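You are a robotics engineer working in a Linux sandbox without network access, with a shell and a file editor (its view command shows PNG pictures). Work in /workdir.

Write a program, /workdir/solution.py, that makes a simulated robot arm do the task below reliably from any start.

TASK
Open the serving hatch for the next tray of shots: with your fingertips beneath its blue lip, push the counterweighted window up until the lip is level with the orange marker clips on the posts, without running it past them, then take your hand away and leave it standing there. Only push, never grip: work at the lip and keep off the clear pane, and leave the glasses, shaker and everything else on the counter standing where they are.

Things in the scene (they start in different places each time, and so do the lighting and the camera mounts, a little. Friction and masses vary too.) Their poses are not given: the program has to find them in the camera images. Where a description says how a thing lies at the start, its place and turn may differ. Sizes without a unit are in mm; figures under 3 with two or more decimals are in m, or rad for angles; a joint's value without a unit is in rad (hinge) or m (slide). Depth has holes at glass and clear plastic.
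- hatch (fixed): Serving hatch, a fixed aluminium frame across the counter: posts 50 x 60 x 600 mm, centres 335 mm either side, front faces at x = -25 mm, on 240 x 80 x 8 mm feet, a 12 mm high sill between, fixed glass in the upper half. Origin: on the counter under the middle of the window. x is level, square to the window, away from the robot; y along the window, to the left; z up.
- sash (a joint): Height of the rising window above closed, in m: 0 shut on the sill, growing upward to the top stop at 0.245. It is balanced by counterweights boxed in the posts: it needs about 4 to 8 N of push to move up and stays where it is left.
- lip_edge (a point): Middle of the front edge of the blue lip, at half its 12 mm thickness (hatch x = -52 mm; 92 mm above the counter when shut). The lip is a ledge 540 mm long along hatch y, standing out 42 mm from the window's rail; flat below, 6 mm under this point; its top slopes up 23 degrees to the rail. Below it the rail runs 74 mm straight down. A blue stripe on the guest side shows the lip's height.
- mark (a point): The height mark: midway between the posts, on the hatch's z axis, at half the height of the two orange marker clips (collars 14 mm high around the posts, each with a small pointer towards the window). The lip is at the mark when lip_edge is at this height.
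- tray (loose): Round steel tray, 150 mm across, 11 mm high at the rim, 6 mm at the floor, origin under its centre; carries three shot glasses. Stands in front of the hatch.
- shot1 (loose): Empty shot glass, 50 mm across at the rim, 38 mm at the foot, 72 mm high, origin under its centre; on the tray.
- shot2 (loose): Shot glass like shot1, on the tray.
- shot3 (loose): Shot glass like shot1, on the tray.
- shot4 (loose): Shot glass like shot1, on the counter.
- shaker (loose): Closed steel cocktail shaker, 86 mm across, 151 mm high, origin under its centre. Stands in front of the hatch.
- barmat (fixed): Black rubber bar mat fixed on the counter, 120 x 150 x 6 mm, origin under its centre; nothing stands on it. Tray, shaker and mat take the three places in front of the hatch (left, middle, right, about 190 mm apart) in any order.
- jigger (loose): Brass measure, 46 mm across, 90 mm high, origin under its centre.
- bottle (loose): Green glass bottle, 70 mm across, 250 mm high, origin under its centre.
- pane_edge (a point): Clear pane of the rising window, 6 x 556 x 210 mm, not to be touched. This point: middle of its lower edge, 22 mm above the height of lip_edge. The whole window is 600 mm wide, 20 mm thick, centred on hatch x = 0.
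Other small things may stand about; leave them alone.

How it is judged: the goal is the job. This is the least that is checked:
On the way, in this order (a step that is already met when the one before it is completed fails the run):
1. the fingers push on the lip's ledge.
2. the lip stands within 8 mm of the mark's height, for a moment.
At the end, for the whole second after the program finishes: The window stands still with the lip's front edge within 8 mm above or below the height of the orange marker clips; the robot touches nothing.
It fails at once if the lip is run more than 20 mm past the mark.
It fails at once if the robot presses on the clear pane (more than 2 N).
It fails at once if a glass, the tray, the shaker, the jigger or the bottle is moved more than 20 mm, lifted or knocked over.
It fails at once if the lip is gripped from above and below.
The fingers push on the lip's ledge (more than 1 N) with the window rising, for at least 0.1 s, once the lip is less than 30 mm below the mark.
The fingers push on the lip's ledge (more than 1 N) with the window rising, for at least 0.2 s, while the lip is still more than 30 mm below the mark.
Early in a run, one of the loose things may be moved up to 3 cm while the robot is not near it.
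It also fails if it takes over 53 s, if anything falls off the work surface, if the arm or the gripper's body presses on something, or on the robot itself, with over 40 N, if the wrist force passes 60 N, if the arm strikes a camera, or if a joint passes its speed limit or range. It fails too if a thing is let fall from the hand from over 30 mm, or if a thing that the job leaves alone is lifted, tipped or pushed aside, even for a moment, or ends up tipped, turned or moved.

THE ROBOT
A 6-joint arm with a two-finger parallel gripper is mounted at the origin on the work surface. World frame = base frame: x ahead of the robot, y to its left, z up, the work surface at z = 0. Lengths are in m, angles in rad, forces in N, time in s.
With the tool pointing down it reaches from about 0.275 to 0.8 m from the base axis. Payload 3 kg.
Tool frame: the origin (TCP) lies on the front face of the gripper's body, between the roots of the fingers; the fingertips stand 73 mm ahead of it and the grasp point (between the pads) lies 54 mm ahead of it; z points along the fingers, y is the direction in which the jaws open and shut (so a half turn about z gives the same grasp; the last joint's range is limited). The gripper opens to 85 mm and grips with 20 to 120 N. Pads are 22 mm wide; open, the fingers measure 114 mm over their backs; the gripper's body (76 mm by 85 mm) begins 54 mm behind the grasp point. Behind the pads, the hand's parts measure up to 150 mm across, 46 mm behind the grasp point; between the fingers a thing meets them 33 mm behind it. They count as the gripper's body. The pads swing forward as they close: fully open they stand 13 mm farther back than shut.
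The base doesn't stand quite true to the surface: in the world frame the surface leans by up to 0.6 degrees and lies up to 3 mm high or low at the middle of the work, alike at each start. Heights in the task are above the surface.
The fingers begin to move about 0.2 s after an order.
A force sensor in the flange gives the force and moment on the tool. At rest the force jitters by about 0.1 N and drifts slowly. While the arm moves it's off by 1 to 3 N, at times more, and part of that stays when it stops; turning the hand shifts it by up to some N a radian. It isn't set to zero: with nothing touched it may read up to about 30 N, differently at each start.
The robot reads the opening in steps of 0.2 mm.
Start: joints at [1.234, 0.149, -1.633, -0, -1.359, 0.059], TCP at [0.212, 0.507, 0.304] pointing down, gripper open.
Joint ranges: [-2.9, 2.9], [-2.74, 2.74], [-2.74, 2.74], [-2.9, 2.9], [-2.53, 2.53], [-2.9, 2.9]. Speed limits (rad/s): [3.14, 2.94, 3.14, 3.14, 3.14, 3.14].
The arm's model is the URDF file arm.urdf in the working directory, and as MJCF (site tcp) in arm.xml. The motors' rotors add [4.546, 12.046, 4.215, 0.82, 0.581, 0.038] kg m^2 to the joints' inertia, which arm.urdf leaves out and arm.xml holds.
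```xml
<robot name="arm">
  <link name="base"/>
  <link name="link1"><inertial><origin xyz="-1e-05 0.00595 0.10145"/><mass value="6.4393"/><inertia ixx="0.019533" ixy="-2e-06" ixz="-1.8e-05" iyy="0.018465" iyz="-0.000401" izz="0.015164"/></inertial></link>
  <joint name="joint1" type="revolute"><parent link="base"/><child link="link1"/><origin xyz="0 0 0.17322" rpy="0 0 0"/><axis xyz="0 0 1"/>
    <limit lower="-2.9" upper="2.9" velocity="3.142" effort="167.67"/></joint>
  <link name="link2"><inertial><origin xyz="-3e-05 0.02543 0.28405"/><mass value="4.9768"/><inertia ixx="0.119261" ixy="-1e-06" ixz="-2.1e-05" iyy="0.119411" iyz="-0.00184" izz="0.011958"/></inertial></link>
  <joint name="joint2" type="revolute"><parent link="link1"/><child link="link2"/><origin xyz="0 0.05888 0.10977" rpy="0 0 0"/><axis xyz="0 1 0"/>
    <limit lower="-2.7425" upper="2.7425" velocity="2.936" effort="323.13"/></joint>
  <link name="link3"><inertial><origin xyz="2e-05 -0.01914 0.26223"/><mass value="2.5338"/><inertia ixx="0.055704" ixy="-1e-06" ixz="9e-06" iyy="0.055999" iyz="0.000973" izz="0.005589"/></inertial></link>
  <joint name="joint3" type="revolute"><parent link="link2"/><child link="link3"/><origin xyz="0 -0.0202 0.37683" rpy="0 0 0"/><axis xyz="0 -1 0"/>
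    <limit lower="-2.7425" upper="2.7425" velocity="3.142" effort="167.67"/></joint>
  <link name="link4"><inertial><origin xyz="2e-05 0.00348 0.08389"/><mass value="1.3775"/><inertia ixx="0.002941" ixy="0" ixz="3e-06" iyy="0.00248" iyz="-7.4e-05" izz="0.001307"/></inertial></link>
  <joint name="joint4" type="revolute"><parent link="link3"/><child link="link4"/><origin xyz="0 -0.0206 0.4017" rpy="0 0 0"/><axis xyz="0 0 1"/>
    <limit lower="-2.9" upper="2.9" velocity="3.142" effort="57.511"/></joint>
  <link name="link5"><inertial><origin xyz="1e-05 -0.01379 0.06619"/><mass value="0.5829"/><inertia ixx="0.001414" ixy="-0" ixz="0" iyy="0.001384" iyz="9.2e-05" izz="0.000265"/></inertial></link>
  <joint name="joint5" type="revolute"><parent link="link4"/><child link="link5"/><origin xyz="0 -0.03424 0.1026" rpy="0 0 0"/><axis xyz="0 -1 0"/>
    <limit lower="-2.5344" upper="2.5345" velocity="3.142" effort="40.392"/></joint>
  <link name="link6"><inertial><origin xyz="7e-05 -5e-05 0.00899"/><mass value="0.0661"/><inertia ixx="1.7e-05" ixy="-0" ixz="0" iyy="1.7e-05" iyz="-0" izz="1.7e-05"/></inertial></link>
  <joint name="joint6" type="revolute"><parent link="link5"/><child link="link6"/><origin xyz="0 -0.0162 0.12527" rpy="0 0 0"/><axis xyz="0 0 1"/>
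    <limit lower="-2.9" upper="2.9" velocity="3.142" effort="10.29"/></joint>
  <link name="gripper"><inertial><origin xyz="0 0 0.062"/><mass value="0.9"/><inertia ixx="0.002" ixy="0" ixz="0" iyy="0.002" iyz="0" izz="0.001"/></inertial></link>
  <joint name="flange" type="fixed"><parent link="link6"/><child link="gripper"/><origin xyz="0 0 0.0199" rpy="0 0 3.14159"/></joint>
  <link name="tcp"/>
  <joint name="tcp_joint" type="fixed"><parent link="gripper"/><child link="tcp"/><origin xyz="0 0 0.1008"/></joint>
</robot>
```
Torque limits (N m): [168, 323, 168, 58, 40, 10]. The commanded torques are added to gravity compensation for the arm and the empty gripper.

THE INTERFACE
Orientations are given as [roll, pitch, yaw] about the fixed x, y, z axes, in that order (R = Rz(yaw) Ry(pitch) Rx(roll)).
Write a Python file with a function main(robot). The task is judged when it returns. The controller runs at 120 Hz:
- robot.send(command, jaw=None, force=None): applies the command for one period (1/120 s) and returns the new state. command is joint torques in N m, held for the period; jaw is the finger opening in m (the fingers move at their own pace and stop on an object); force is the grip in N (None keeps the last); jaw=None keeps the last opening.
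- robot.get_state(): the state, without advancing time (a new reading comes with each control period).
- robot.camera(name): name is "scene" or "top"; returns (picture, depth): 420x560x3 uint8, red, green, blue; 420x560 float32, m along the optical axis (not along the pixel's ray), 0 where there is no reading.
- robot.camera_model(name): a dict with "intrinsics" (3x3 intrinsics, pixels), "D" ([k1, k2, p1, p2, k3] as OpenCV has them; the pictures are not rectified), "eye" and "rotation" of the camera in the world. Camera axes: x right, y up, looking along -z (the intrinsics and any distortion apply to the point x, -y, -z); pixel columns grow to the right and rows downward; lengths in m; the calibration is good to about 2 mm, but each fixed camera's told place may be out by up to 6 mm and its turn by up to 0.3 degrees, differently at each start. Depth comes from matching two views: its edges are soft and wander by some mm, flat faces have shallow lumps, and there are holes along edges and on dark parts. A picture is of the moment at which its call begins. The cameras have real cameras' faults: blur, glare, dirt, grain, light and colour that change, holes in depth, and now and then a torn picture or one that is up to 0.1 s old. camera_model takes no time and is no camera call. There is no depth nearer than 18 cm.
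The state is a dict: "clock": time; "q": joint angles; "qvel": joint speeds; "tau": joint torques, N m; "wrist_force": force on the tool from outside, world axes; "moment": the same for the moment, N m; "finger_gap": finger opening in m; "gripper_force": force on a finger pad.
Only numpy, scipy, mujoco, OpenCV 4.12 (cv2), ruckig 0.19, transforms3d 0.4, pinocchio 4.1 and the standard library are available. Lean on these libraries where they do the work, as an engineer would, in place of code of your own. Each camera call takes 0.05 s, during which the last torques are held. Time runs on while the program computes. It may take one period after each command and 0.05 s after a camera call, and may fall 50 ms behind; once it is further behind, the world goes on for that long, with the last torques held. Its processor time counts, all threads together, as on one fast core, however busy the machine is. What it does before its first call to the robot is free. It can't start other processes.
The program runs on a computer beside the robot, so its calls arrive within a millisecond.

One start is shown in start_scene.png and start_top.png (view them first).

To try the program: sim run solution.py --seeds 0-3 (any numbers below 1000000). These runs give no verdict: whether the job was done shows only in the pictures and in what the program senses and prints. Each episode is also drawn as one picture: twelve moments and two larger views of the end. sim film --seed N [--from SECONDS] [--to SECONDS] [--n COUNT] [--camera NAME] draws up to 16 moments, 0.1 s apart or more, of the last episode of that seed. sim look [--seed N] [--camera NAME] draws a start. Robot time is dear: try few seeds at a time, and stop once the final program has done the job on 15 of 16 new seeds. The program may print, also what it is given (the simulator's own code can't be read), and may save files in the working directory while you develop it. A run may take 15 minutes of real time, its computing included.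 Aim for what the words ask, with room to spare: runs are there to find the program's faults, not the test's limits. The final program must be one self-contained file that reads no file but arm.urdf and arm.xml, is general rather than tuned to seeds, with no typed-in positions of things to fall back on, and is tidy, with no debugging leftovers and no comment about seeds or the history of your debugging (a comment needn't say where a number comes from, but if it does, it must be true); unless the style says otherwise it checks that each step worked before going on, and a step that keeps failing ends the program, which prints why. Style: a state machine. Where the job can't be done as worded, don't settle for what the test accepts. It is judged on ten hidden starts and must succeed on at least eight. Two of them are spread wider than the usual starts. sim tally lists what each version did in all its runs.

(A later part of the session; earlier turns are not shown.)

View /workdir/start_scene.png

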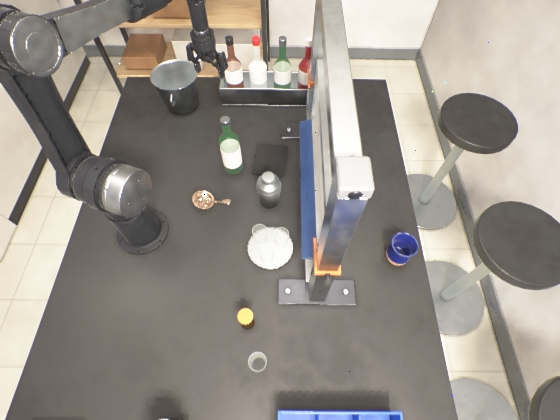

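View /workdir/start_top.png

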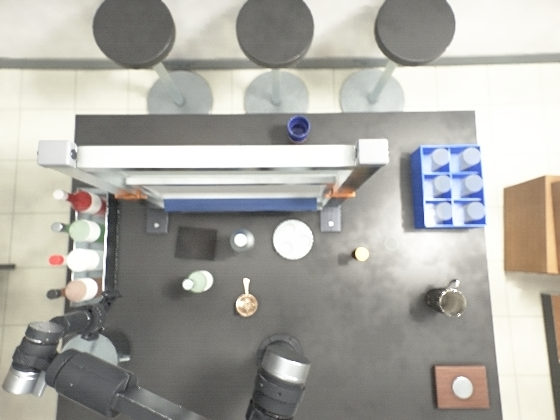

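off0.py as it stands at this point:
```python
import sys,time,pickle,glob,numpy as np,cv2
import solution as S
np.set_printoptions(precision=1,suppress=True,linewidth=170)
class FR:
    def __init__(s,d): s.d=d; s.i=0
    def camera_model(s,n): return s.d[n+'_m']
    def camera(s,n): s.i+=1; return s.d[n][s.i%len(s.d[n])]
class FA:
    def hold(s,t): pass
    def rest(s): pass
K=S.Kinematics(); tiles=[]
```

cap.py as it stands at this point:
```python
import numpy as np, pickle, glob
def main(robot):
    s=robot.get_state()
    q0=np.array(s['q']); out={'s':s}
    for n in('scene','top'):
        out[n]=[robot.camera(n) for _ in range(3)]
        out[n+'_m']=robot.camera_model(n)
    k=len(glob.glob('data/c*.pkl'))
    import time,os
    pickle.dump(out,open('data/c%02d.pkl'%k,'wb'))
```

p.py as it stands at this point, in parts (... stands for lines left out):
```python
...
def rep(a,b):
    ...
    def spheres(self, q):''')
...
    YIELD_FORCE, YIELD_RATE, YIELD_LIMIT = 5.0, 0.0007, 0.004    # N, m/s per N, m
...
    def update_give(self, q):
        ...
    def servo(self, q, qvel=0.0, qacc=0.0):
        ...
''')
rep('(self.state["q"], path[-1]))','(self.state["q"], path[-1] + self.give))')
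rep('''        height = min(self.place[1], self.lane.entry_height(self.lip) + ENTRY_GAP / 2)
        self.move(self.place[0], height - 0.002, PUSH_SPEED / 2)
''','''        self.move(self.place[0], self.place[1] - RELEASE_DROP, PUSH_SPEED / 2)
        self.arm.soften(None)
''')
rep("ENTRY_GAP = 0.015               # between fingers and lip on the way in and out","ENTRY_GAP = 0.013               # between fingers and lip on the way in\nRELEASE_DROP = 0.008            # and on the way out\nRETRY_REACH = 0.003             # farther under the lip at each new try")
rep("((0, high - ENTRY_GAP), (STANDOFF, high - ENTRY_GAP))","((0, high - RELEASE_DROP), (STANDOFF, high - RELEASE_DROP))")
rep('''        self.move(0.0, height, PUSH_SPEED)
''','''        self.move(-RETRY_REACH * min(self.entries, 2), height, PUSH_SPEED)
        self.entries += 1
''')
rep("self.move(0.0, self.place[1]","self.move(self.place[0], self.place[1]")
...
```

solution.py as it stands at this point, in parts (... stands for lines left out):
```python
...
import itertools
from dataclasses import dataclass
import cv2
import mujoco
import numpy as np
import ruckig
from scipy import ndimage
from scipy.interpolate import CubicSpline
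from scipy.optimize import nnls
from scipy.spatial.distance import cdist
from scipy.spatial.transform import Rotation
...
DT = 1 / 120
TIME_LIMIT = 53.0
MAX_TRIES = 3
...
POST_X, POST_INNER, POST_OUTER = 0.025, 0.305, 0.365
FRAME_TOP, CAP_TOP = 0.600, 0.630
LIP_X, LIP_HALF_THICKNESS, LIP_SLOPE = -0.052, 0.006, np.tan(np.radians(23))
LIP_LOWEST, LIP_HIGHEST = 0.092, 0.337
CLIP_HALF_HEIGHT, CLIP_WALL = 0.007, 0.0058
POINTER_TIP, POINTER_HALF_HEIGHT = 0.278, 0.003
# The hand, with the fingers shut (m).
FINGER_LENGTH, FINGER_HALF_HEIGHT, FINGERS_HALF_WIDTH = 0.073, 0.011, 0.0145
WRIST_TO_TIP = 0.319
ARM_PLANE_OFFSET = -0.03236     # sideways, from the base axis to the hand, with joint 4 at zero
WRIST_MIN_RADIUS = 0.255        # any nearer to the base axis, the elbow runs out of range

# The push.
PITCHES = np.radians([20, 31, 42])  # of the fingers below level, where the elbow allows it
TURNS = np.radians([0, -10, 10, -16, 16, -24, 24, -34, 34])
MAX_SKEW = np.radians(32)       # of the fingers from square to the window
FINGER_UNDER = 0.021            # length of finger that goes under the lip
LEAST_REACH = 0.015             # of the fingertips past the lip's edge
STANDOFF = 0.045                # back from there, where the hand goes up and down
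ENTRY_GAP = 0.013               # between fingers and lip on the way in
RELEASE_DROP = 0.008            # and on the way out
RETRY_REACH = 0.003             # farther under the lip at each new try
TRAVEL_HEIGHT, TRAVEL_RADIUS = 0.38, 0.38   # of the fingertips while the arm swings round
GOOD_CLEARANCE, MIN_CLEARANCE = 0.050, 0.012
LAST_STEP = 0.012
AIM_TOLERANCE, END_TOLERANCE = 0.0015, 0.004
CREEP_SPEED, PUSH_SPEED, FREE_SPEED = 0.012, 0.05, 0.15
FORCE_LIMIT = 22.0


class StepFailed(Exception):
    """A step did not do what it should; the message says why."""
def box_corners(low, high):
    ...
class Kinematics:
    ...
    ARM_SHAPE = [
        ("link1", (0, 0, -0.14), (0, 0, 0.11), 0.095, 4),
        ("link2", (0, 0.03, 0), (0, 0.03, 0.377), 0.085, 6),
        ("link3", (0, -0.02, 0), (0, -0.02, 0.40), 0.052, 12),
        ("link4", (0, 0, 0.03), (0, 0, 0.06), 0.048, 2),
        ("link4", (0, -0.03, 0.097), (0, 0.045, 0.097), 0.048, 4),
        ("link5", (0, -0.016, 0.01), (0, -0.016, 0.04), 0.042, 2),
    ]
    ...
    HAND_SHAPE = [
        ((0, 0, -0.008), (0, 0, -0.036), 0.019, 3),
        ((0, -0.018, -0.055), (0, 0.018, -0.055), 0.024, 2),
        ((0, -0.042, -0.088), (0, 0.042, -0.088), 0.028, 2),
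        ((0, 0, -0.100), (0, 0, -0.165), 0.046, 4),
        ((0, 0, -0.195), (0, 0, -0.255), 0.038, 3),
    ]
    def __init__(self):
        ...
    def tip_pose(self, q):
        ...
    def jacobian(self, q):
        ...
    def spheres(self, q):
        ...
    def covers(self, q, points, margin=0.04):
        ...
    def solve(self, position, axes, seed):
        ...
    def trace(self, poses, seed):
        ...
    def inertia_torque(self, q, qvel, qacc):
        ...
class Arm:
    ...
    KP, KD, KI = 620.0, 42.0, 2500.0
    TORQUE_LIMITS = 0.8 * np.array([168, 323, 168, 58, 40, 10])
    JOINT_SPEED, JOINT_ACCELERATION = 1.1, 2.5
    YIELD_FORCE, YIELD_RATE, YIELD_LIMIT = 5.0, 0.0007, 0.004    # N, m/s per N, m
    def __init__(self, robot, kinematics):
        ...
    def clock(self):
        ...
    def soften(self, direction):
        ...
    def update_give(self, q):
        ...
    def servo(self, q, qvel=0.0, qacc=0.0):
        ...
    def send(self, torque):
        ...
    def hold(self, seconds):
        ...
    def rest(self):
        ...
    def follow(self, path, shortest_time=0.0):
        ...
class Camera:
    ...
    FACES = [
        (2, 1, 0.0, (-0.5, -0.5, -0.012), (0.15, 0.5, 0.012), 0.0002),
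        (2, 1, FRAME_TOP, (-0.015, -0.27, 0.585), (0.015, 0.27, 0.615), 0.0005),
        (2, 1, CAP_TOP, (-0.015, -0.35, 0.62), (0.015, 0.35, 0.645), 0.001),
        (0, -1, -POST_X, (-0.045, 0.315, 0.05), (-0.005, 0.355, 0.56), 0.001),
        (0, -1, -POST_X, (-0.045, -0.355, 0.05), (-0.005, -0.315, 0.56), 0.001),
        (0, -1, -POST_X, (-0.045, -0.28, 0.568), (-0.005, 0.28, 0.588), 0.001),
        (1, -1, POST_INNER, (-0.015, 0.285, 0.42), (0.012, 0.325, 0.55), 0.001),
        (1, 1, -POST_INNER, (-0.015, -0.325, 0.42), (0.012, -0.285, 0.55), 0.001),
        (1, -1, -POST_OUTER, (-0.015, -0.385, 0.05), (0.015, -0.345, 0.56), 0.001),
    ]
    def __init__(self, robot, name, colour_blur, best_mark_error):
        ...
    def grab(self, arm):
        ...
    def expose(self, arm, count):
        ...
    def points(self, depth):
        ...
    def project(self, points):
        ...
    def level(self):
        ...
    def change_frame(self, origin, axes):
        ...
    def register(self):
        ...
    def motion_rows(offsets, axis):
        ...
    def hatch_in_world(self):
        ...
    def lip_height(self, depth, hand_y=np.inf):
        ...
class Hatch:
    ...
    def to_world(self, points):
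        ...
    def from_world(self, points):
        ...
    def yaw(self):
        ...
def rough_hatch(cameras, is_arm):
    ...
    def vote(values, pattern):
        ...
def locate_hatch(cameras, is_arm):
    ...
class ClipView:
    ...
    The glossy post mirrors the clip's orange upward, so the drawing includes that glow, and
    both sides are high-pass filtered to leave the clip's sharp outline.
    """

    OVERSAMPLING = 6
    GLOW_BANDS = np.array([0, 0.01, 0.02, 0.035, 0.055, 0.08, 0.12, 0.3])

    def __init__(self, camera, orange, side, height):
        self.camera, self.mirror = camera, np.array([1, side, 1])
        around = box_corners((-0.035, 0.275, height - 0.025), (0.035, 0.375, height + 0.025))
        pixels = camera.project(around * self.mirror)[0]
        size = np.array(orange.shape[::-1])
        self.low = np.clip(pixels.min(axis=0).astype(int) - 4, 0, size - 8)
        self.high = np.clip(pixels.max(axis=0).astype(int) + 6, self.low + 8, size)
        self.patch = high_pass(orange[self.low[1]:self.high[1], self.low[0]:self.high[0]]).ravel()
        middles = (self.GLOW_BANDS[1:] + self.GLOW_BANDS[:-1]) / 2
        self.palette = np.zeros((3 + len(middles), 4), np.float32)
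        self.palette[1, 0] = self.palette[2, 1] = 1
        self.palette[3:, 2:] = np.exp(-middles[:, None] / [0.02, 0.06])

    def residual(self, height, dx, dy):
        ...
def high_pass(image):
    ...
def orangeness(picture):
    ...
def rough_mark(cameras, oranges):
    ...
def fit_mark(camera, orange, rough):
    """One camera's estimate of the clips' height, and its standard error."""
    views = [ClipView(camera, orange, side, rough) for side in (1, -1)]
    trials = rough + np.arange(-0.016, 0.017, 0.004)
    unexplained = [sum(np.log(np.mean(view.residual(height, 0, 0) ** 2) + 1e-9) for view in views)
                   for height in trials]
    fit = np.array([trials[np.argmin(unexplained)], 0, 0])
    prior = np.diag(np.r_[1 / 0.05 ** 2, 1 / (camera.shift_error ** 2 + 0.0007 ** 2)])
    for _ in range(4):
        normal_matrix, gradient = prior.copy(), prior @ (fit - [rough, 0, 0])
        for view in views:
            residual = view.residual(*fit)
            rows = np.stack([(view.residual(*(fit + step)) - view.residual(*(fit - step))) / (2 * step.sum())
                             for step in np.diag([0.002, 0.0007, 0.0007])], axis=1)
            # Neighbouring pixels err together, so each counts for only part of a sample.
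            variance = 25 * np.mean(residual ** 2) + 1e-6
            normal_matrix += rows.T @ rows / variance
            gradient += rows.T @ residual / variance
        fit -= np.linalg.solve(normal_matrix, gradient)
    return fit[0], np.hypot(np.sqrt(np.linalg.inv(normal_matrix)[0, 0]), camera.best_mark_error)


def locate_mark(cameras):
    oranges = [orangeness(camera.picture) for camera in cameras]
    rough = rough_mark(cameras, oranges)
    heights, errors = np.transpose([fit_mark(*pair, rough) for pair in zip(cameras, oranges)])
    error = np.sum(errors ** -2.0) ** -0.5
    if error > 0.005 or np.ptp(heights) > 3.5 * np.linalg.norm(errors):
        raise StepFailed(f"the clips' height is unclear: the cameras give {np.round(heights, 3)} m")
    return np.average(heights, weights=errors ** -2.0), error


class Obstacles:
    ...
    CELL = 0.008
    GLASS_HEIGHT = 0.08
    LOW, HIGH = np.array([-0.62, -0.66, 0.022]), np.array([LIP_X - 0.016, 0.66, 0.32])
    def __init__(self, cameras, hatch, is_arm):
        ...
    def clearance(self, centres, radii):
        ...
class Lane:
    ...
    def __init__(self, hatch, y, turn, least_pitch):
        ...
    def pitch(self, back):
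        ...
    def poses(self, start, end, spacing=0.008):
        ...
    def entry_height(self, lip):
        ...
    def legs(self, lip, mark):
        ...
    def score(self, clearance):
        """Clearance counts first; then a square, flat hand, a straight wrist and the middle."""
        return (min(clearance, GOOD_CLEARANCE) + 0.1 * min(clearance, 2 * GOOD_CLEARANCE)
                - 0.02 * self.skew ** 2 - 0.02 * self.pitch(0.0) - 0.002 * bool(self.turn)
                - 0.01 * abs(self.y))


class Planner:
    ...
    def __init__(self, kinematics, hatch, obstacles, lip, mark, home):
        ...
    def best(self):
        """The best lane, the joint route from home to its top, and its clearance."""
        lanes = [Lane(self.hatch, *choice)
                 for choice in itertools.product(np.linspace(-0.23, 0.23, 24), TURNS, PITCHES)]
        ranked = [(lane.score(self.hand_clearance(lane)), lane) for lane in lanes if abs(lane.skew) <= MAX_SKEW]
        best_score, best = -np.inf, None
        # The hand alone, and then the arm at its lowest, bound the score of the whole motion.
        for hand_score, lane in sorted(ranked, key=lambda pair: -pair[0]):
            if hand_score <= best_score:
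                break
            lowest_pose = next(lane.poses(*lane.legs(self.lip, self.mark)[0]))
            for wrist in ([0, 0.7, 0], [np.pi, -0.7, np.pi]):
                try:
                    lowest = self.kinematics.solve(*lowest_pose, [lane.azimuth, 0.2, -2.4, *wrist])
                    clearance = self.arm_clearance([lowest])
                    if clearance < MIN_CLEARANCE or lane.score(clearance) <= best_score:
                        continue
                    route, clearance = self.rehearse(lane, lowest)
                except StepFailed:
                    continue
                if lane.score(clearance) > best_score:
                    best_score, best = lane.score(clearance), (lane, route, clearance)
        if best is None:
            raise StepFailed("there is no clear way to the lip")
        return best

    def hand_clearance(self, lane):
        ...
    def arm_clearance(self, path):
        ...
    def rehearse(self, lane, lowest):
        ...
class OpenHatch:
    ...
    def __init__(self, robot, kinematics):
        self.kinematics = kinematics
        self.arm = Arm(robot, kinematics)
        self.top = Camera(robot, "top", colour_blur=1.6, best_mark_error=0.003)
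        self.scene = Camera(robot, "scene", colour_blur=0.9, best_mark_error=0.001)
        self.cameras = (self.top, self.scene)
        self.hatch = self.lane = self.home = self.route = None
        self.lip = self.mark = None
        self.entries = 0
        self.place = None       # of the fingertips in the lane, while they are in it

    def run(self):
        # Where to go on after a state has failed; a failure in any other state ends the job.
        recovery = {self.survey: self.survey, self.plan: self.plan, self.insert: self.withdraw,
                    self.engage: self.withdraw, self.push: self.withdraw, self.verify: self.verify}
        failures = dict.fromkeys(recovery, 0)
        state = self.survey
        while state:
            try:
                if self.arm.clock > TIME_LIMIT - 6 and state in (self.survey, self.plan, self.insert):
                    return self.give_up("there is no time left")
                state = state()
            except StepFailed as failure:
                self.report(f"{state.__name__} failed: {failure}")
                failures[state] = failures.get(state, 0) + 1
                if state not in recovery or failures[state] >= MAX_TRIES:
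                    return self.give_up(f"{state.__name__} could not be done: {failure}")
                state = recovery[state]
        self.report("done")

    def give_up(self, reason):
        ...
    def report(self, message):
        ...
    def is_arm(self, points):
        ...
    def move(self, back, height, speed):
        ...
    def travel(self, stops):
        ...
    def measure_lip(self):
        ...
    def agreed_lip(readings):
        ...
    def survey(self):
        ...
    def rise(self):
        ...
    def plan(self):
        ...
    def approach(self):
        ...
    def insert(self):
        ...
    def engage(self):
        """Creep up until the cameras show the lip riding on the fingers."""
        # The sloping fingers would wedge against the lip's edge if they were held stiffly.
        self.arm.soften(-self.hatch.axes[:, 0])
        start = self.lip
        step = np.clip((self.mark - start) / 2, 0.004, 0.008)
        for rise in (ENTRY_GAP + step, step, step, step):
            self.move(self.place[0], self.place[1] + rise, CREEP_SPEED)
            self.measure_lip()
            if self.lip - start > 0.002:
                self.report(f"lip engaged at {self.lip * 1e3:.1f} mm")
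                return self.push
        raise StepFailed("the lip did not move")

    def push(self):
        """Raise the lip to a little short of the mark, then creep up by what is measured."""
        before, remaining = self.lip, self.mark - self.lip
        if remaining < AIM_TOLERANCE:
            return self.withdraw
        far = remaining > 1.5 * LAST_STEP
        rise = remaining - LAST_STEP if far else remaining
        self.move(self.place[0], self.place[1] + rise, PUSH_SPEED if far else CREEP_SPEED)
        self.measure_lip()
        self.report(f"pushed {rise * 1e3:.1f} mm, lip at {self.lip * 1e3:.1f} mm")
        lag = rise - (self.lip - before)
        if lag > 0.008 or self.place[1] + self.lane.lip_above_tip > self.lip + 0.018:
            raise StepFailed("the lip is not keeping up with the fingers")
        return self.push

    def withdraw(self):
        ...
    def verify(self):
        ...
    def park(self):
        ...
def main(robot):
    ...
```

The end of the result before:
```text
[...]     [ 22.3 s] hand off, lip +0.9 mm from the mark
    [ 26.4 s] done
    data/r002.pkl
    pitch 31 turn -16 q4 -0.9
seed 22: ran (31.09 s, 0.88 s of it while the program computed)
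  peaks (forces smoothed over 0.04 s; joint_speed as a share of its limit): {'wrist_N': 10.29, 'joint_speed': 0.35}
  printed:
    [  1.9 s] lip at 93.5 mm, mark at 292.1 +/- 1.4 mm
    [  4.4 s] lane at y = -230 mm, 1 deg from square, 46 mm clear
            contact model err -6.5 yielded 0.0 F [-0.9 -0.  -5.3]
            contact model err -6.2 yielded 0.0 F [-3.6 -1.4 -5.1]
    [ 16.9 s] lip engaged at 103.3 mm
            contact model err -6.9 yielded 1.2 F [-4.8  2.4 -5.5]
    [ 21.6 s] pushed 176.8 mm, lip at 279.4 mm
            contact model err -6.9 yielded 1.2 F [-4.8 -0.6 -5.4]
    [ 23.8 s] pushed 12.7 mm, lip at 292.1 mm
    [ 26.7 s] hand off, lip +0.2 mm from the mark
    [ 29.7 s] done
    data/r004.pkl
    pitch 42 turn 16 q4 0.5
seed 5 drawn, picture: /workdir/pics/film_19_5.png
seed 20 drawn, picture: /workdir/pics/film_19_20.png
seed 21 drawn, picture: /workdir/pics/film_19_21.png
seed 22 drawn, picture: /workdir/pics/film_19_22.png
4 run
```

```bash
cd /workdir; cat > chk.py <<'E'
from off0 import *
rows=[];diffs=[]
for f in sys.argv[1:]:
    d=pickle.load(open(f,'rb')); r=FR(d); top=S.Camera(r,'top',1.6,.003); sc=S.Camera(r,'scene',.9,.001); cams=(top,sc)
    for c in cams: c.expose(FA(),7)
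    H=S.locate_hatch(cams,lambda p:K.covers(d['s']['q'],p)); h=d['mark']; row=[]
    for c in (sc,top):
        im=d[c.name+'_end'][0][:,:,::-1]
        for s in(1,-1):
            c0=np.round(c.project(np.array([-.03,s*.29,h]))[0]).astype(int); Z=8; o=c0-22
            t=cv2.resize(cv2.getRectSubPix(im,(45,45),tuple(map(float,c0))),None,fx=Z,fy=Z,interpolation=cv2.INTER_LANCZOS4)
            for pts,col in(([(-.052,s*.2,h+.006),(-.052,s*.27,h+.006),(-.01,s*.27,h+.0238)],(0,255,0)),([(-.028,s*.278,h+.003),(-.028,s*.371,h+.003)],(0,0,0))):
                for p in (c.project(np.array(pts))[0]-o+.5)*Z-.5: cv2.circle(t,tuple(np.round(p).astype(int).tolist()),3,col,-1)
            row.append(t)
    rows.append(np.hstack(row))
    a=sc.picture.astype('f4'); mid=[x for t,n,x in d['fr'] if n=='scene'][-1][0]; e=d['scene_end'][0]
    g=lambda x:(lambda y:np.clip(y/np.median(y)*100,0,255))(x.astype('f4').mean(2))
    diffs.append(np.dstack([g(a),g(mid),g(e)]).astype('u1')[60:400,130:400])
cv2.imwrite('c0.png',np.vstack(rows[:4])); diffs+=[diffs[0]*0]*(-len(diffs)%4)
cv2.imwrite('c1.png',cv2.resize(np.vstack([np.hstack(diffs[i:i+4]) for i in range(0,len(diffs),4)]),None,fx=1.6,fy=1.6))
E
python3 chk.py data/r00[1-4].pkl
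```

View /workdir/c0.png

View /workdir/c1.png

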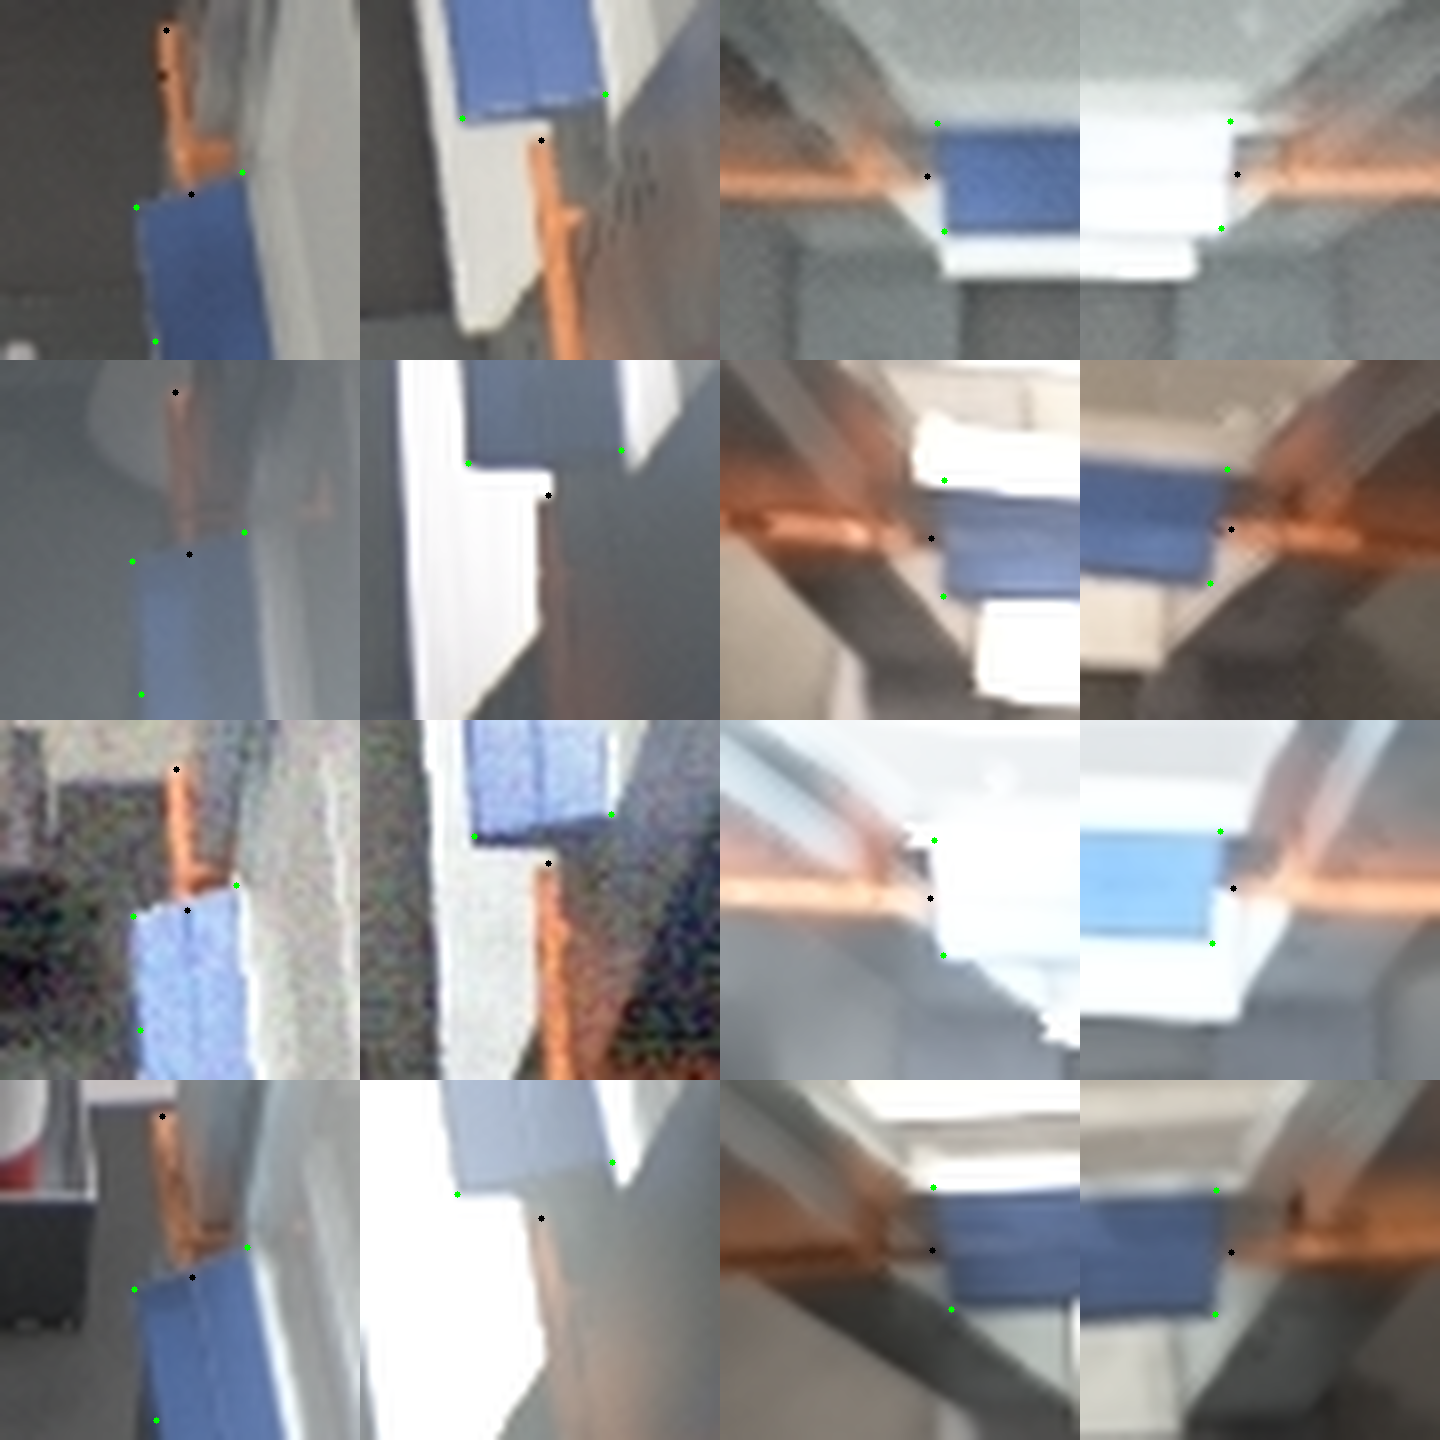

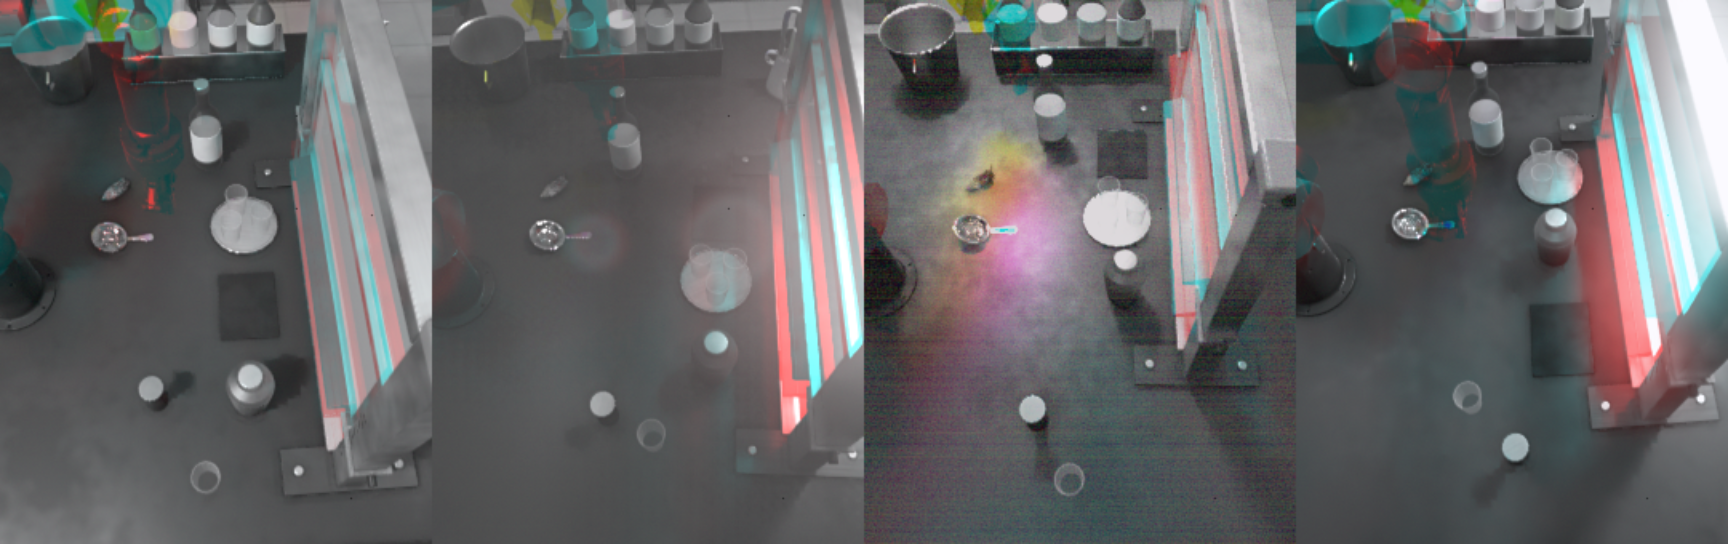

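```bash
cd /workdir; cat > p.py <<'E'
s=open('solution.py').read()
def rep(a,b):
    global s
    assert a in s,a
    s=s.replace(a,b)
rep("- 0.02 * self.skew ** 2 - 0.02 * self.pitch(0.0) - 0.002 * bool(self.turn)\n                - 0.01 * abs(self.y))","- 0.02 * self.skew ** 2 - 0.11 * (self.pitch(0.0) - PITCHES[0]) ** 2\n                - 0.002 * bool(self.turn) - 0.01 * abs(self.y))")
rep("0.050, 0.012","0.045, 0.010")
rep("ENTRY_GAP = 0.013 ","ENTRY_GAP = 0.015 ")
rep('''                self.report(f"lip engaged''','''                self.riding_height = self.lip - self.place[1]
                self.report(f"lip engaged''')
rep("before, remaining = self.lip, self.mark - self.lip","remaining = self.mark - self.lip")
rep('''        lag = rise - (self.lip - before)
        if lag > 0.008 or self.place[1] + self.lane.lip_above_tip > self.lip + 0.018:''','''        if self.place[1] + self.riding_height - self.lip > SLIP_LIMIT:''')
rep("LAST_STEP = 0.012\n","LAST_STEP, SLIP_LIMIT = 0.012, 0.009\n")
rep('''        self.entries = 0
''','''        self.entries = 0
        self.riding_height = None   # of the lip above the fingertips, measured once they carry it
''')
rep("self.place = None       # of","self.place = None           # of")
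rep("TIME_LIMIT - 6 and","TIME_LIMIT - 15 and")
rep("error > 0.005 or","error > 0.006 or")
open('solution.py','w').write(s)
E
python3 p.py; cat > syn.py <<'E'
import numpy as np,time,solution as S
from scipy import ndimage
from scipy.spatial.transform import Rotation as R
np.set_printoptions(precision=2,suppress=True)
K=S.Kinematics(); q=np.array([1.234,.149,-1.633,0,-1.359,.059]); tip,ax=K.tip_pose(q); home=K.solve(np.r_[tip[:2],S.TRAVEL_HEIGHT],ax,q)
rng=np.random.default_rng(0); bad=0; cls=[]
O0=S.Obstacles; st=[np.arange(l,h,O0.CELL) for l,h in zip(O0.LOW,O0.HIGH)]; G=np.stack(np.meshgrid(*st,indexing='ij'),-1)
for i in range(120):
    x=rng.choice([.52,.56,.62,.72,.77]); y=rng.uniform(-.19,.19); yaw=rng.uniform(-11,11)
    H=S.Hatch(np.array([x,y,0]),R.from_euler('z',yaw,degrees=True).as_matrix()); pl=rng.permutation([-.19,0,.19])+rng.uniform(-.015,.015,3)
    ob=[((-.15,pl[0]),.07,.11),((-.13,pl[1]),.048,.16)]
    for (lo,hi),r,h in((((.35,.25),(.47,.40)),.042,.27),(((.30,-.42),(.45,-.22)),.028,.1),(((.30,-.42),(.45,-.22)),.03,.1)):
        for _ in range(200):
            c=H.from_world(np.r_[rng.uniform(lo,hi),0])[:2]
            if c[0]<-.13 and all(np.linalg.norm(c-o[0])>r+o[1] for o in ob) and (abs(c[1]-pl[2])>.11 or c[0]<-.27): ob.append((c,r,h)); break
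    B=np.zeros(G.shape[:3],bool)
    for c,r,h in ob: B|=(np.linalg.norm(G[...,:2]-c,axis=-1)<r)&(G[...,2]<h)
    O=object.__new__(O0); O.hatch=H; O.distance=ndimage.distance_transform_edt(~B,sampling=.008)-.004
    t=time.time()
    try:
        lane,route,cl=S.Planner(K,H,O,rng.choice([.092,.12,.14]),rng.uniform(.18,.32),home).best(); cls.append((cl,np.degrees(lane.pitch(0)),time.time()-t))
        if cl<.02 or lane.pitch(0)>.75: print('low',x,round(y,2),round(yaw),pl,'cl %.0f pitch %.0f'%(cl*1e3,np.degrees(lane.pitch(0))))
    except S.StepFailed as e: bad+=1; print('FAIL',x,round(y,2),round(yaw),pl,[np.array(o[0]) for o in ob[2:]],e,round(time.time()-t,1))
print(bad,np.percentile(cls,[0,10,50,90,100],axis=0))
E
export OMP_NUM_THREADS=1 OPENBLAS_NUM_THREADS=1; python3 syn.py
```

```bash
cd /workdir; cat > cap.py <<'E'
import numpy as np, pickle
def main(robot):
    s=robot.get_state(); out={'s':s}
    for n in('scene','top'):
        out[n]=[robot.camera(n) for _ in range(5)]
        out[n+'_m']=robot.camera_model(n)
    f='data/d%05d.pkl'%(abs(s['wrist_force'][0])*1e5%1e5); pickle.dump(out,open(f,'wb')); print(f)
E
sim run cap.py --seeds 100-123 | grep -E "^seed|data/" | paste - - | awk '{printf "%s %s; ",$2,$NF}'; echo; export OMP_NUM_THREADS=1 OPENBLAS_NUM_THREADS=1; python3 off.py 'data/d*.pkl' | sed 's/ *\[[^]]*\]$//' | paste - - 2>/dev/null | cut -c1-210
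```

```text
FAIL 0.52 -0.12 8 [-0.2  -0.    0.18] [array([-0.2 , -0.11]), array([-0.15, -0.09])] there is no clear way to the lip 3.2
low 0.77 0.16 -4 [-0.18  0.    0.18] cl 14 pitch 20
low 0.52 0.16 -8 [ 0.01  0.2  -0.19] cl 95 pitch 48
low 0.52 0.08 -9 [ 0.18 -0.2  -0.01] cl 57 pitch 44
FAIL 0.52 -0.09 -2 [ 0.01  0.18 -0.18] [array([-0.18,  0.37]), array([-0.19, -0.31]), array([-0.13, -0.31])] there is no clear way to the lip 4.7
low 0.77 0.15 7 [-0.01 -0.18  0.19] cl 15 pitch 20
FAIL 0.77 0.08 -8 [-0.   -0.19  0.2 ] [array([-0.36,  0.14]), array([-0.35, -0.44]), array([-0.33, -0.38])] there is no clear way to the lip 2.0
FAIL 0.56 0.18 -9 [-0.18 -0.    0.2 ] [array([-0.15,  0.08]), array([-0.16, -0.61]), array([-0.14, -0.51])] there is no clear way to the lip 1.1
FAIL 0.77 0.11 -2 [-0.2   0.01  0.2 ] [array([-0.36,  0.16]), array([-0.42, -0.43]), array([-0.35, -0.49])] there is no clear way to the lip 1.3
FAIL 0.52 0.07 7 [ 0.01  0.2  -0.2 ] [array([-0.13,  0.31]), array([-0.17, -0.39]), array([-0.14, -0.33])] there is no clear way to the lip 4.4
FAIL 0.52 -0.08 7 [-0.01  0.19 -0.2 ] [array([-0.24, -0.31]), array([-0.14, -0.32])] there is no clear way to the lip 4.2
7 [[ 0.01 20.    0.23]
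 [ 0.04 20.    0.26]
 [ 0.06 20.    0.3 ]
 [ 0.09 31.    0.5 ]
 [ 0.11 47.85  1.02]]
```

```text
100: data/d14865.pkl; 101: data/d77184.pkl; 102: data/d37642.pkl; 103: data/d01440.pkl; 104: data/d34131.pkl; 105: data/d20514.pkl; 106: data/d65255.pkl; 107: data/d05830.pkl; 108: data/d75637.pkl; 109: data/d27799.pkl; 110: data/d37354.pkl; 111: data/d32787.pkl; 112: data/d22501.pkl; 113: data/d92521.pkl; 114: data/d75918.pkl; 115: data/d90722.pkl; 116: data/d08227.pkl; 117: data/d84046.pkl; 118: data/d29274.pkl; 119: data/d69266.pkl; 120: data/d69687.pkl; 121: data/d53999.pkl; 122: data/d23338.pkl; 123: data/d16469.pkl; 
d01440 [587.   92.6  -1.1] 5.0 lip [125.3 126.1] rough 214 [211.9   4.1 210.9   1.7] se [0.7 0.8] | y -0.01 turn 0 skew 7 pitch 20 cl 56 [ 0.2 -0.7 -2.3 -0.  -0.6  0. ]	
d05830 [683.8 -33.7  -2.9] 3.3 lip [98.8 98.7] rough 226 [231.9   3.3 230.2   1.4] se [0.7 0.8] | y -0.01 turn 0 skew -4 pitch 20 cl 60 [-0.  -0.5 -2.3 -0.  -0.1  0. ]	
d08227 [595.3 -71.1  -0.9] 6.1 lip [106.6 106.4] rough 214 [210.4   3.8 215.6   1.3] se [0.6 0.8] | y 0.23 turn 0 skew 13 pitch 20 cl 91 [ 0.3 -0.7 -2.3 -0.  -0.7  0. ]	
d14865 [711.5  19.9   2.9] -6.3 lip [124.2 125.6] rough 280 [282.6   3.3 283.7   1.3] se [0.6 0.8] | y -0.23 turn 0 skew -8 pitch 20 cl 79 [-0.3 -0.4 -2.3 -0.  -0.1  0. ]	
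d16469 [708.4 -58.6   3.1] -4.2 lip [131.1 132. ] rough 304 [303.2   4.  303.    1.7] se [0.6 0.8] | y 0.19 turn -24 skew -6 pitch 20 cl 77 [ 0.5 -0.2 -2.2 -1.5 -0.6  1.8]	
d20514 [697.6 125.5   4.7] 0.1 lip [121.  121.5] rough 300 [298.7   3.4 297.5   1.5] se [0.7 0.8] | y -0.23 turn 0 skew -6 pitch 20 cl 97 [-0.1 -0.5 -2.3 -0.  -0.1  0. ]	
d22501 [678.   30.6   2.1] -6.6 lip [106.4 106.5] rough 290 [293.8   4.1 287.    1.6] se [0.7 0.9] | y 0.03 turn 0 skew 15 pitch 20 cl 59 [ 0.2 -0.5 -2.3 -0.  -0.1  0. ]	
d23338 [616.4  -9.8  -1. ] -4.0 lip [134.8 135.6] rough 282 [278.3   4.  280.5   1.7] se [0.6 0.9] | y -0.21 turn 10 skew -4 pitch 20 cl 75 [-0.7 -0.6 -2.5 -1.7  0.6  1.5]	
d27799 [597.6  81.5   1.7] -2.3 lip [117.5 117.3] rough 202 [193.1   3.9 193.4   1.5] se [0.6 1.1] | y -0.23 turn 0 skew -9 pitch 20 cl 69 [-0.2 -0.7 -2.3 -0.  -0.5  0. ]	
d29274 [612.3 -58.5  -0.9] -3.9 lip [112.1 112.7] rough 282 [254.7   4.8 265.    2.1] se [0.6 0.9] | y 0.21 turn -34 skew -12 pitch 20 cl 90 [ 0.7 -0.3 -2.3 -1.4 -1.   1.8]	
d32787 [704.7  31.7   0.9] 2.2 lip [102.9 103.1] rough 280 [284.    3.3 282.    1.2] se [0.6 0.8] | y -0.01 turn 0 skew 2 pitch 20 cl 59 [ 0.1 -0.4 -2.3 -0.  -0.1  0. ]	
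d34131 [694.1  80.2  -1.5] -5.1 lip [122.8 122.8] rough 276 [276.3   3.3 272.5   1.2] se [0.7 0.8] | y -0.23 turn 0 skew -5 pitch 20 cl 84 [-0.2 -0.5 -2.3 -0.  -0.1  0. ]	
d37354 [668.   53.5  -2.5] -0.1 lip [95.3 95.7] rough 180 [182.7   3.9 181.8   1.5] se [0.7 0.8] | y -0.21 turn 10 skew -1 pitch 20 cl 82 [-0.5 -0.5 -2.4 -1.6  0.5  1.4]	
d37642 [698.5 -39.4   4. ] -2.7 lip [140.2 140.1] rough 300 [302.6   3.6 297.4   2. ] se [0.7 0.8] | y 0.17 turn -24 skew -7 pitch 20 cl 66 [ 0.5 -0.3 -2.2 -1.5 -0.6  1.8]	
d53999 [635.4 -84.8   0.1] 1.0 lip [101.  101.6] rough 236 [234.3   4.6 235.4   1.6] se [0.6 0.8] | y 0.23 turn 0 skew 16 pitch 20 cl 78 [ 0.3 -0.7 -2.4 -0.  -0.2  0. ]	
d65255 [697.3  -9.6   2.2] -0.4 lip [106.2 106.5] rough 220 [219.2   3.4 217.4   1.5] se [0.6 0.8] | y -0.23 turn 0 skew -17 pitch 20 cl 53 [-0.3 -0.4 -2.2 -0.  -0.1  0. ]	
d69266 [699.9 -58.4   1.6] -4.8 lip [118.5 118.4] rough 248 [250.9   3.5 249.9   1.2] se [0.6 0.8] | y -0.21 turn 0 skew -15 pitch 20 cl 49 [-0.3 -0.4 -2.2 -0.  -0.1  0. ]	
d69687 [719.1 -64.3   0.5] 2.1 lip [140.  139.9] rough 246 [249.7   3.4 248.1   1.1] se [0.7 0.8] | y 0.23 turn 0 skew 14 pitch 20 cl 90 [ 0.3 -0.4 -2.2 -0.  -0.1  0. ]	
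d75637 [678.3 -86.5   0.1] -2.1 lip [112.5 112.9] rough 234 [234.8   4.5 237.1   1.7] se [0.6 0.8] | y 0.23 turn 0 skew 18 pitch 20 cl 68 [ 0.3 -0.5 -2.3 -0.  -0.1  0. ]	
d75918 [676.9 -73.9   4.1] 2.9 lip [135.3 135.2] rough 234 [230.8   4.5 232.9   1.9] se [0.7 0.8] | y -0.03 turn 0 skew -9 pitch 20 cl 63 [-0.1 -0.5 -2.3 -0.  -0.1  0. ]	
d77184 [620.3  29.4   0. ] 1.4 lip [138.8 139.6] rough 292 [294.9   3.2 291.5   1.2] se [0.6 0.8] | y 0.01 turn 0 skew 6 pitch 20 cl 65 [ 0.1 -0.7 -2.4 -0.  -0.4  0. ]	
d84046 [681.  -25.5   0.8] -2.0 lip [ 99.9 100.1] rough 270 [272.3   4.3 268.8   1.6] se [0.7 0.8] | y -0.21 turn 0 skew -15 pitch 20 cl 59 [-0.3 -0.4 -2.3 -0.  -0.1  0. ]	
d90722 [588.8 -89.3   0.6] 4.4 lip [101.3 101.5] rough 262 [260.7   4.6 261.    1.5] se [0.6 0.9] | y -0.03 turn 0 skew -14 pitch 20 cl 57 [-0.2 -0.7 -2.3 -0.  -0.6  0. ]	
d92521 [671.5 -88.3   2. ] 1.5 lip [92.9 92.4] rough 238 [239.    3.4 242.5   1.2] se [0.7 0.8] | y -0.03 turn 0 skew -9 pitch 20 cl 62 [-0.1 -0.5 -2.3 -0.  -0.1  0. ]
```

```bash
cd /workdir; cat > p.py <<'E'
s=open('solution.py').read()
def rep(a,b):
    global s
    assert a in s,a
    s=s.replace(a,b)
rep("np.radians([20, 31, 42])  # of the fingers below level, where the elbow allows it","np.radians([20, 31, 42, 51])  # of the fingers below level")
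rep("np.linspace(-0.23, 0.23, 24)","np.linspace(-0.24, 0.24, 25)")
rep('''    views = [ClipView(camera, orange, side, rough) for side in (1, -1)]
    trials = rough + np.arange(-0.016, 0.017, 0.004)
''','''    views = [ClipView(camera, orange, side, rough, 0.045) for side in (1, -1)]
    trials = rough + np.arange(-0.032, 0.033, 0.004)
''')
rep('''    fit = np.array([trials[np.argmin(unexplained)], 0, 0])
''','''    start = np.array([trials[np.argmin(unexplained)], 0, 0])
    views = [ClipView(camera, orange, side, start[0], 0.025) for side in (1, -1)]
    fit = start.copy()
''')
rep("prior @ (fit - [rough, 0, 0])","prior @ (fit - start)")
rep("orange, side, height):","orange, side, height, leeway):")
rep("height - 0.025), (0.035, 0.375, height + 0.025))","height - leeway), (0.035, 0.375, height + leeway))")
open('solution.py','w').write(s)
E
python3 p.py; export OMP_NUM_THREADS=1 OPENBLAS_NUM_THREADS=1
cat > a.py <<'E'
from off0 import *
np.set_printoptions(precision=2)
for f in sorted(glob.glob('data/[cd]*.pkl')):
    d=pickle.load(open(f,'rb')); r=FR(d); top=S.Camera(r,'top',1.6,.003); sc=S.Camera(r,'scene',.9,.001); cams=(top,sc)
    for c in cams: c.expose(FA(),len(d['top']))
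    H=S.locate_hatch(cams,lambda p:K.covers(d['s']['q'],p)); P=H.to_world(top.points(top.depth).reshape(-1,3)); h=H.from_world(P)
    b=np.median(P[(abs(P[:,2]-.245)<.012)&(h[:,0]<-.08)&(P[:,0]>.15)&(P[:,1]>.15)&(P[:,1]<.47)],0)
    org=[S.orangeness(c.picture) for c in cams]; ro=S.rough_mark(cams,org); ms=np.array([S.fit_mark(c,o,ro) for c,o in zip(cams,org)])
    print(f[5:-4],b[:2],H.from_world(b)[:2],round(ro*1e3),(ms.ravel()*1e3).round(1))
    if '29274' in f:
        row=[]
        for c,o in zip(cams,org):
          for s in(1,-1):
            for hh in (ms[1,0],):
              c0=np.round(c.project(np.array([-.03,s*.33,hh]))[0]).astype(int); t=cv2.resize(cv2.getRectSubPix(c.picture[:,:,::-1],(55,55),tuple(map(float,c0))),None,fx=8,fy=8,interpolation=cv2.INTER_LANCZOS4)
              for p in (c.project(np.array([(-.028,s*.278,hh),(-.031,s*.371,hh),(.031,s*.371,hh)]))[0]-c0+27.5)*8-.5: cv2.circle(t,tuple(np.round(p).astype(int).tolist()),3,(0,255,0),-1)
              row.append(t)
        cv2.imwrite('r.png',np.hstack(row))
E
python3 a.py
python3 - <<'E'
s=open('syn.py').read()
a=s.index('for i in range(120)'); b=s.index('    B=np.zeros')
s=s[:a]+'''for i in range(24):
    x,y,yaw=.56+rng.uniform(-.02,.02),.11+rng.uniform(-.03,.03),rng.uniform(-4,4); pl=0
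    H=S.Hatch(np.array([x,y,0]),R.from_euler('z',yaw,degrees=True).as_matrix()); bo=np.array([-.29,.15])+rng.uniform(-.03,.03,2)
    ob=[((-.15,-.19),.07,.11),((-.14,0),.048,.16),(bo,.045,.19),(bo,.032,.27)]
'''+s[b:].replace("if cl<.02 or lane.pitch(0)>.75","if 1")
open('syn2.py','w').write(s)
E
python3 syn2.py; python3 syn.py | grep -c FAIL
```

View /workdir/r.png

```text
c00 [0.42 0.37] [-0.21  0.42] 254 [256.4   3.5 259.9   1.3]
c01 [0.43 0.38] [-0.2   0.41] 288 [289.    3.5 288.2   1.2]
c02 [0.42 0.34] [-0.22  0.45] 240 [237.2   4.2 241.2   1.9]
c03 [0.39 0.35] [-0.34  0.24] 280 [285.6   3.3 282.3   1.3]
c04 [0.42 0.39] [-0.27  0.29] 202 [200.1   3.8 197.8   1.7]
c05 [0.37 0.38] [-0.32  0.23] 226 [227.4   3.7 229.7   1.5]
c06 [0.41 0.31] [-0.21  0.43] 298 [287.3   4.9 293.7   1.4]
c07 [0.39 0.34] [-0.25  0.31] 232 [234.3   3.3 232.3   1.3]
c08 [0.39 0.33] [-0.22  0.4 ] 266 [265.2   3.6 268.4   1.2]
c09 [0.4  0.39] [-0.27  0.31] 182 [176.5   4.2 173.2   1.7]
c10 [0.42 0.39] [-0.24  0.34] 266 [269.8   3.4 269.6   1.3]
c11 [0.35 0.36] [-0.4   0.43] 190 [175.2   5.  181.    1.1]
d01440 [0.31 0.39] [-0.25  0.33] 214 [211.6   4.2 210.9   1.7]
d05830 [0.42 0.31] [-0.24  0.36] 226 [231.9   3.3 230.2   1.4]
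d08227 [0.37 0.37] [-0.18  0.46] 214 [210.    3.8 215.6   1.3]
d14865 [0.43 0.34] [-0.31  0.29] 280 [282.6   3.3 283.6   1.3]
d16469 [0.4  0.34] [-0.33  0.38] 304 [303.2   4.  303.    1.7]
d20514 [0.4  0.37] [-0.29  0.25] 300 [298.5   3.4 297.5   1.5]
d22501 [0.38 0.39] [-0.33  0.32] 290 [293.8   4.1 287.    1.6]
d23338 [0.42 0.33] [-0.22  0.33] 282 [278.1   4.  280.5   1.7]
d27799 [0.35 0.33] [-0.25  0.24] 202 [193.9   3.9 193.5   1.5]
d29274 [0.4  0.39] [-0.24  0.44] 282 [255.    4.9 265.    2.1]
d32787 [0.39 0.33] [-0.3   0.31] 280 [284.    3.3 282.    1.2]
d34131 [0.42 0.32] [-0.29  0.22] 276 [276.3   3.3 272.4   1.2]
d37354 [0.38 0.38] [-0.29  0.33] 180 [182.7   3.9 181.8   1.5]
d37642 [0.41 0.35] [-0.31  0.38] 300 [302.6   3.6 297.4   2. ]
d53999 [0.37 0.4 ] [-0.26  0.49] 236 [234.3   4.6 235.4   1.6]
d65255 [0.41 0.36] [-0.28  0.37] 220 [219.2   3.4 217.4   1.5]
d69266 [0.37 0.33] [-0.36  0.36] 248 [250.9   3.5 249.9   1.2]
d69687 [0.43 0.35] [-0.27  0.43] 246 [249.7   3.4 248.1   1.1]
d75637 [0.38 0.31] [-0.31  0.39] 234 [234.8   4.5 237.    1.7]
d75918 [0.42 0.36] [-0.23  0.45] 234 [230.6   4.6 232.9   1.9]
d77184 [0.4  0.36] [-0.21  0.34] 292 [294.9   3.2 291.5   1.2]
d84046 [0.35 0.34] [-0.34  0.35] 270 [272.1   4.4 268.8   1.6]
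d90722 [0.38 0.39] [-0.17  0.5 ] 262 [260.5   4.6 261.    1.5]
d92521 [0.36 0.33] [-0.3   0.43] 238 [239.    3.4 242.5   1.2]
low 0.5654784674928582 0.1 -4 0 cl 11 pitch 42
low 0.56917986243936 0.11 3 0 cl 41 pitch 51
FAIL 0.5413434230122186 0.12 -3 0 [array([-0.27,  0.15]), array([-0.27,  0.15])] there is no clear way to the lip 1.8
FAIL 0.5411327868458186 0.09 1 0 [array([-0.28,  0.16]), array([-0.28,  0.16])] there is no clear way to the lip 2.0
FAIL 0.5798883974315685 0.14 1 0 [array([-0.28,  0.16]), array([-0.28,  0.16])] there is no clear way to the lip 2.6
FAIL 0.5688595336077633 0.11 -2 0 [array([-0.29,  0.17]), array([-0.29,  0.17])] there is no clear way to the lip 2.3
FAIL 0.5543118078683629 0.11 -1 0 [array([-0.28,  0.14]), array([-0.28,  0.14])] there is no clear way to the lip 2.6
FAIL 0.5490863037413353 0.12 -3 0 [array([-0.27,  0.17]), array([-0.27,  0.17])] there is no clear way to the lip 2.1
FAIL 0.5750593692324282 0.08 -1 0 [array([-0.31,  0.15]), array([-0.31,  0.15])] there is no clear way to the lip 2.7
FAIL 0.5420808520425764 0.1 -2 0 [array([-0.31,  0.15]), array([-0.31,  0.15])] there is no clear way to the lip 2.2
low 0.5668797951182545 0.09 4 0 cl 24 pitch 51
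FAIL 0.5576150861886314 0.14 0 0 [array([-0.29,  0.16]), array([-0.29,  0.16])] there is no clear way to the lip 1.5
FAIL 0.5779577469975107 0.11 2 0 [array([-0.29,  0.15]), array([-0.29,  0.15])] there is no clear way to the lip 1.4
FAIL 0.5693793428715492 0.12 3 0 [array([-0.31,  0.16]), array([-0.31,  0.16])] there is no clear way to the lip 2.0
FAIL 0.578717047596986 0.08 3 0 [array([-0.26,  0.18]), array([-0.26,  0.18])] there is no clear way to the lip 1.5
FAIL 0.5755974222288209 0.13 0 0 [array([-0.31,  0.17]), array([-0.31,  0.17])] there is no clear way to the lip 1.4
low 0.5506452108916917 0.11 0 0 cl 29 pitch 51
FAIL 0.5411346146045409 0.12 -4 0 [array([-0.27,  0.15]), array([-0.27,  0.15])] there is no clear way to the lip 1.9
FAIL 0.5426432998689631 0.13 -3 0 [array([-0.3 ,  0.15]), array([-0.3 ,  0.15])] there is no clear way to the lip 1.9
low 0.5503545837268373 0.09 3 0 cl 26 pitch 51
FAIL 0.5634449225925093 0.11 2 0 [array([-0.29,  0.14]), array([-0.29,  0.14])] there is no clear way to the lip 2.6
FAIL 0.5650602584967902 0.14 -1 0 [array([-0.29,  0.16]), array([-0.29,  0.16])] there is no clear way to the lip 2.2
FAIL 0.5458189415274614 0.1 3 0 [array([-0.32,  0.17]), array([-0.32,  0.17])] there is no clear way to the lip 3.5
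FAIL 0.5403981824322918 0.1 -3 0 [array([-0.28,  0.14]), array([-0.28,  0.14])] there is no clear way to the lip 2.6
19 [[ 0.01 42.    0.53]
 [ 0.02 45.6   0.57]
 [ 0.03 51.    0.71]
 [ 0.04 51.    0.76]
 [ 0.04 51.    0.76]]
5
```

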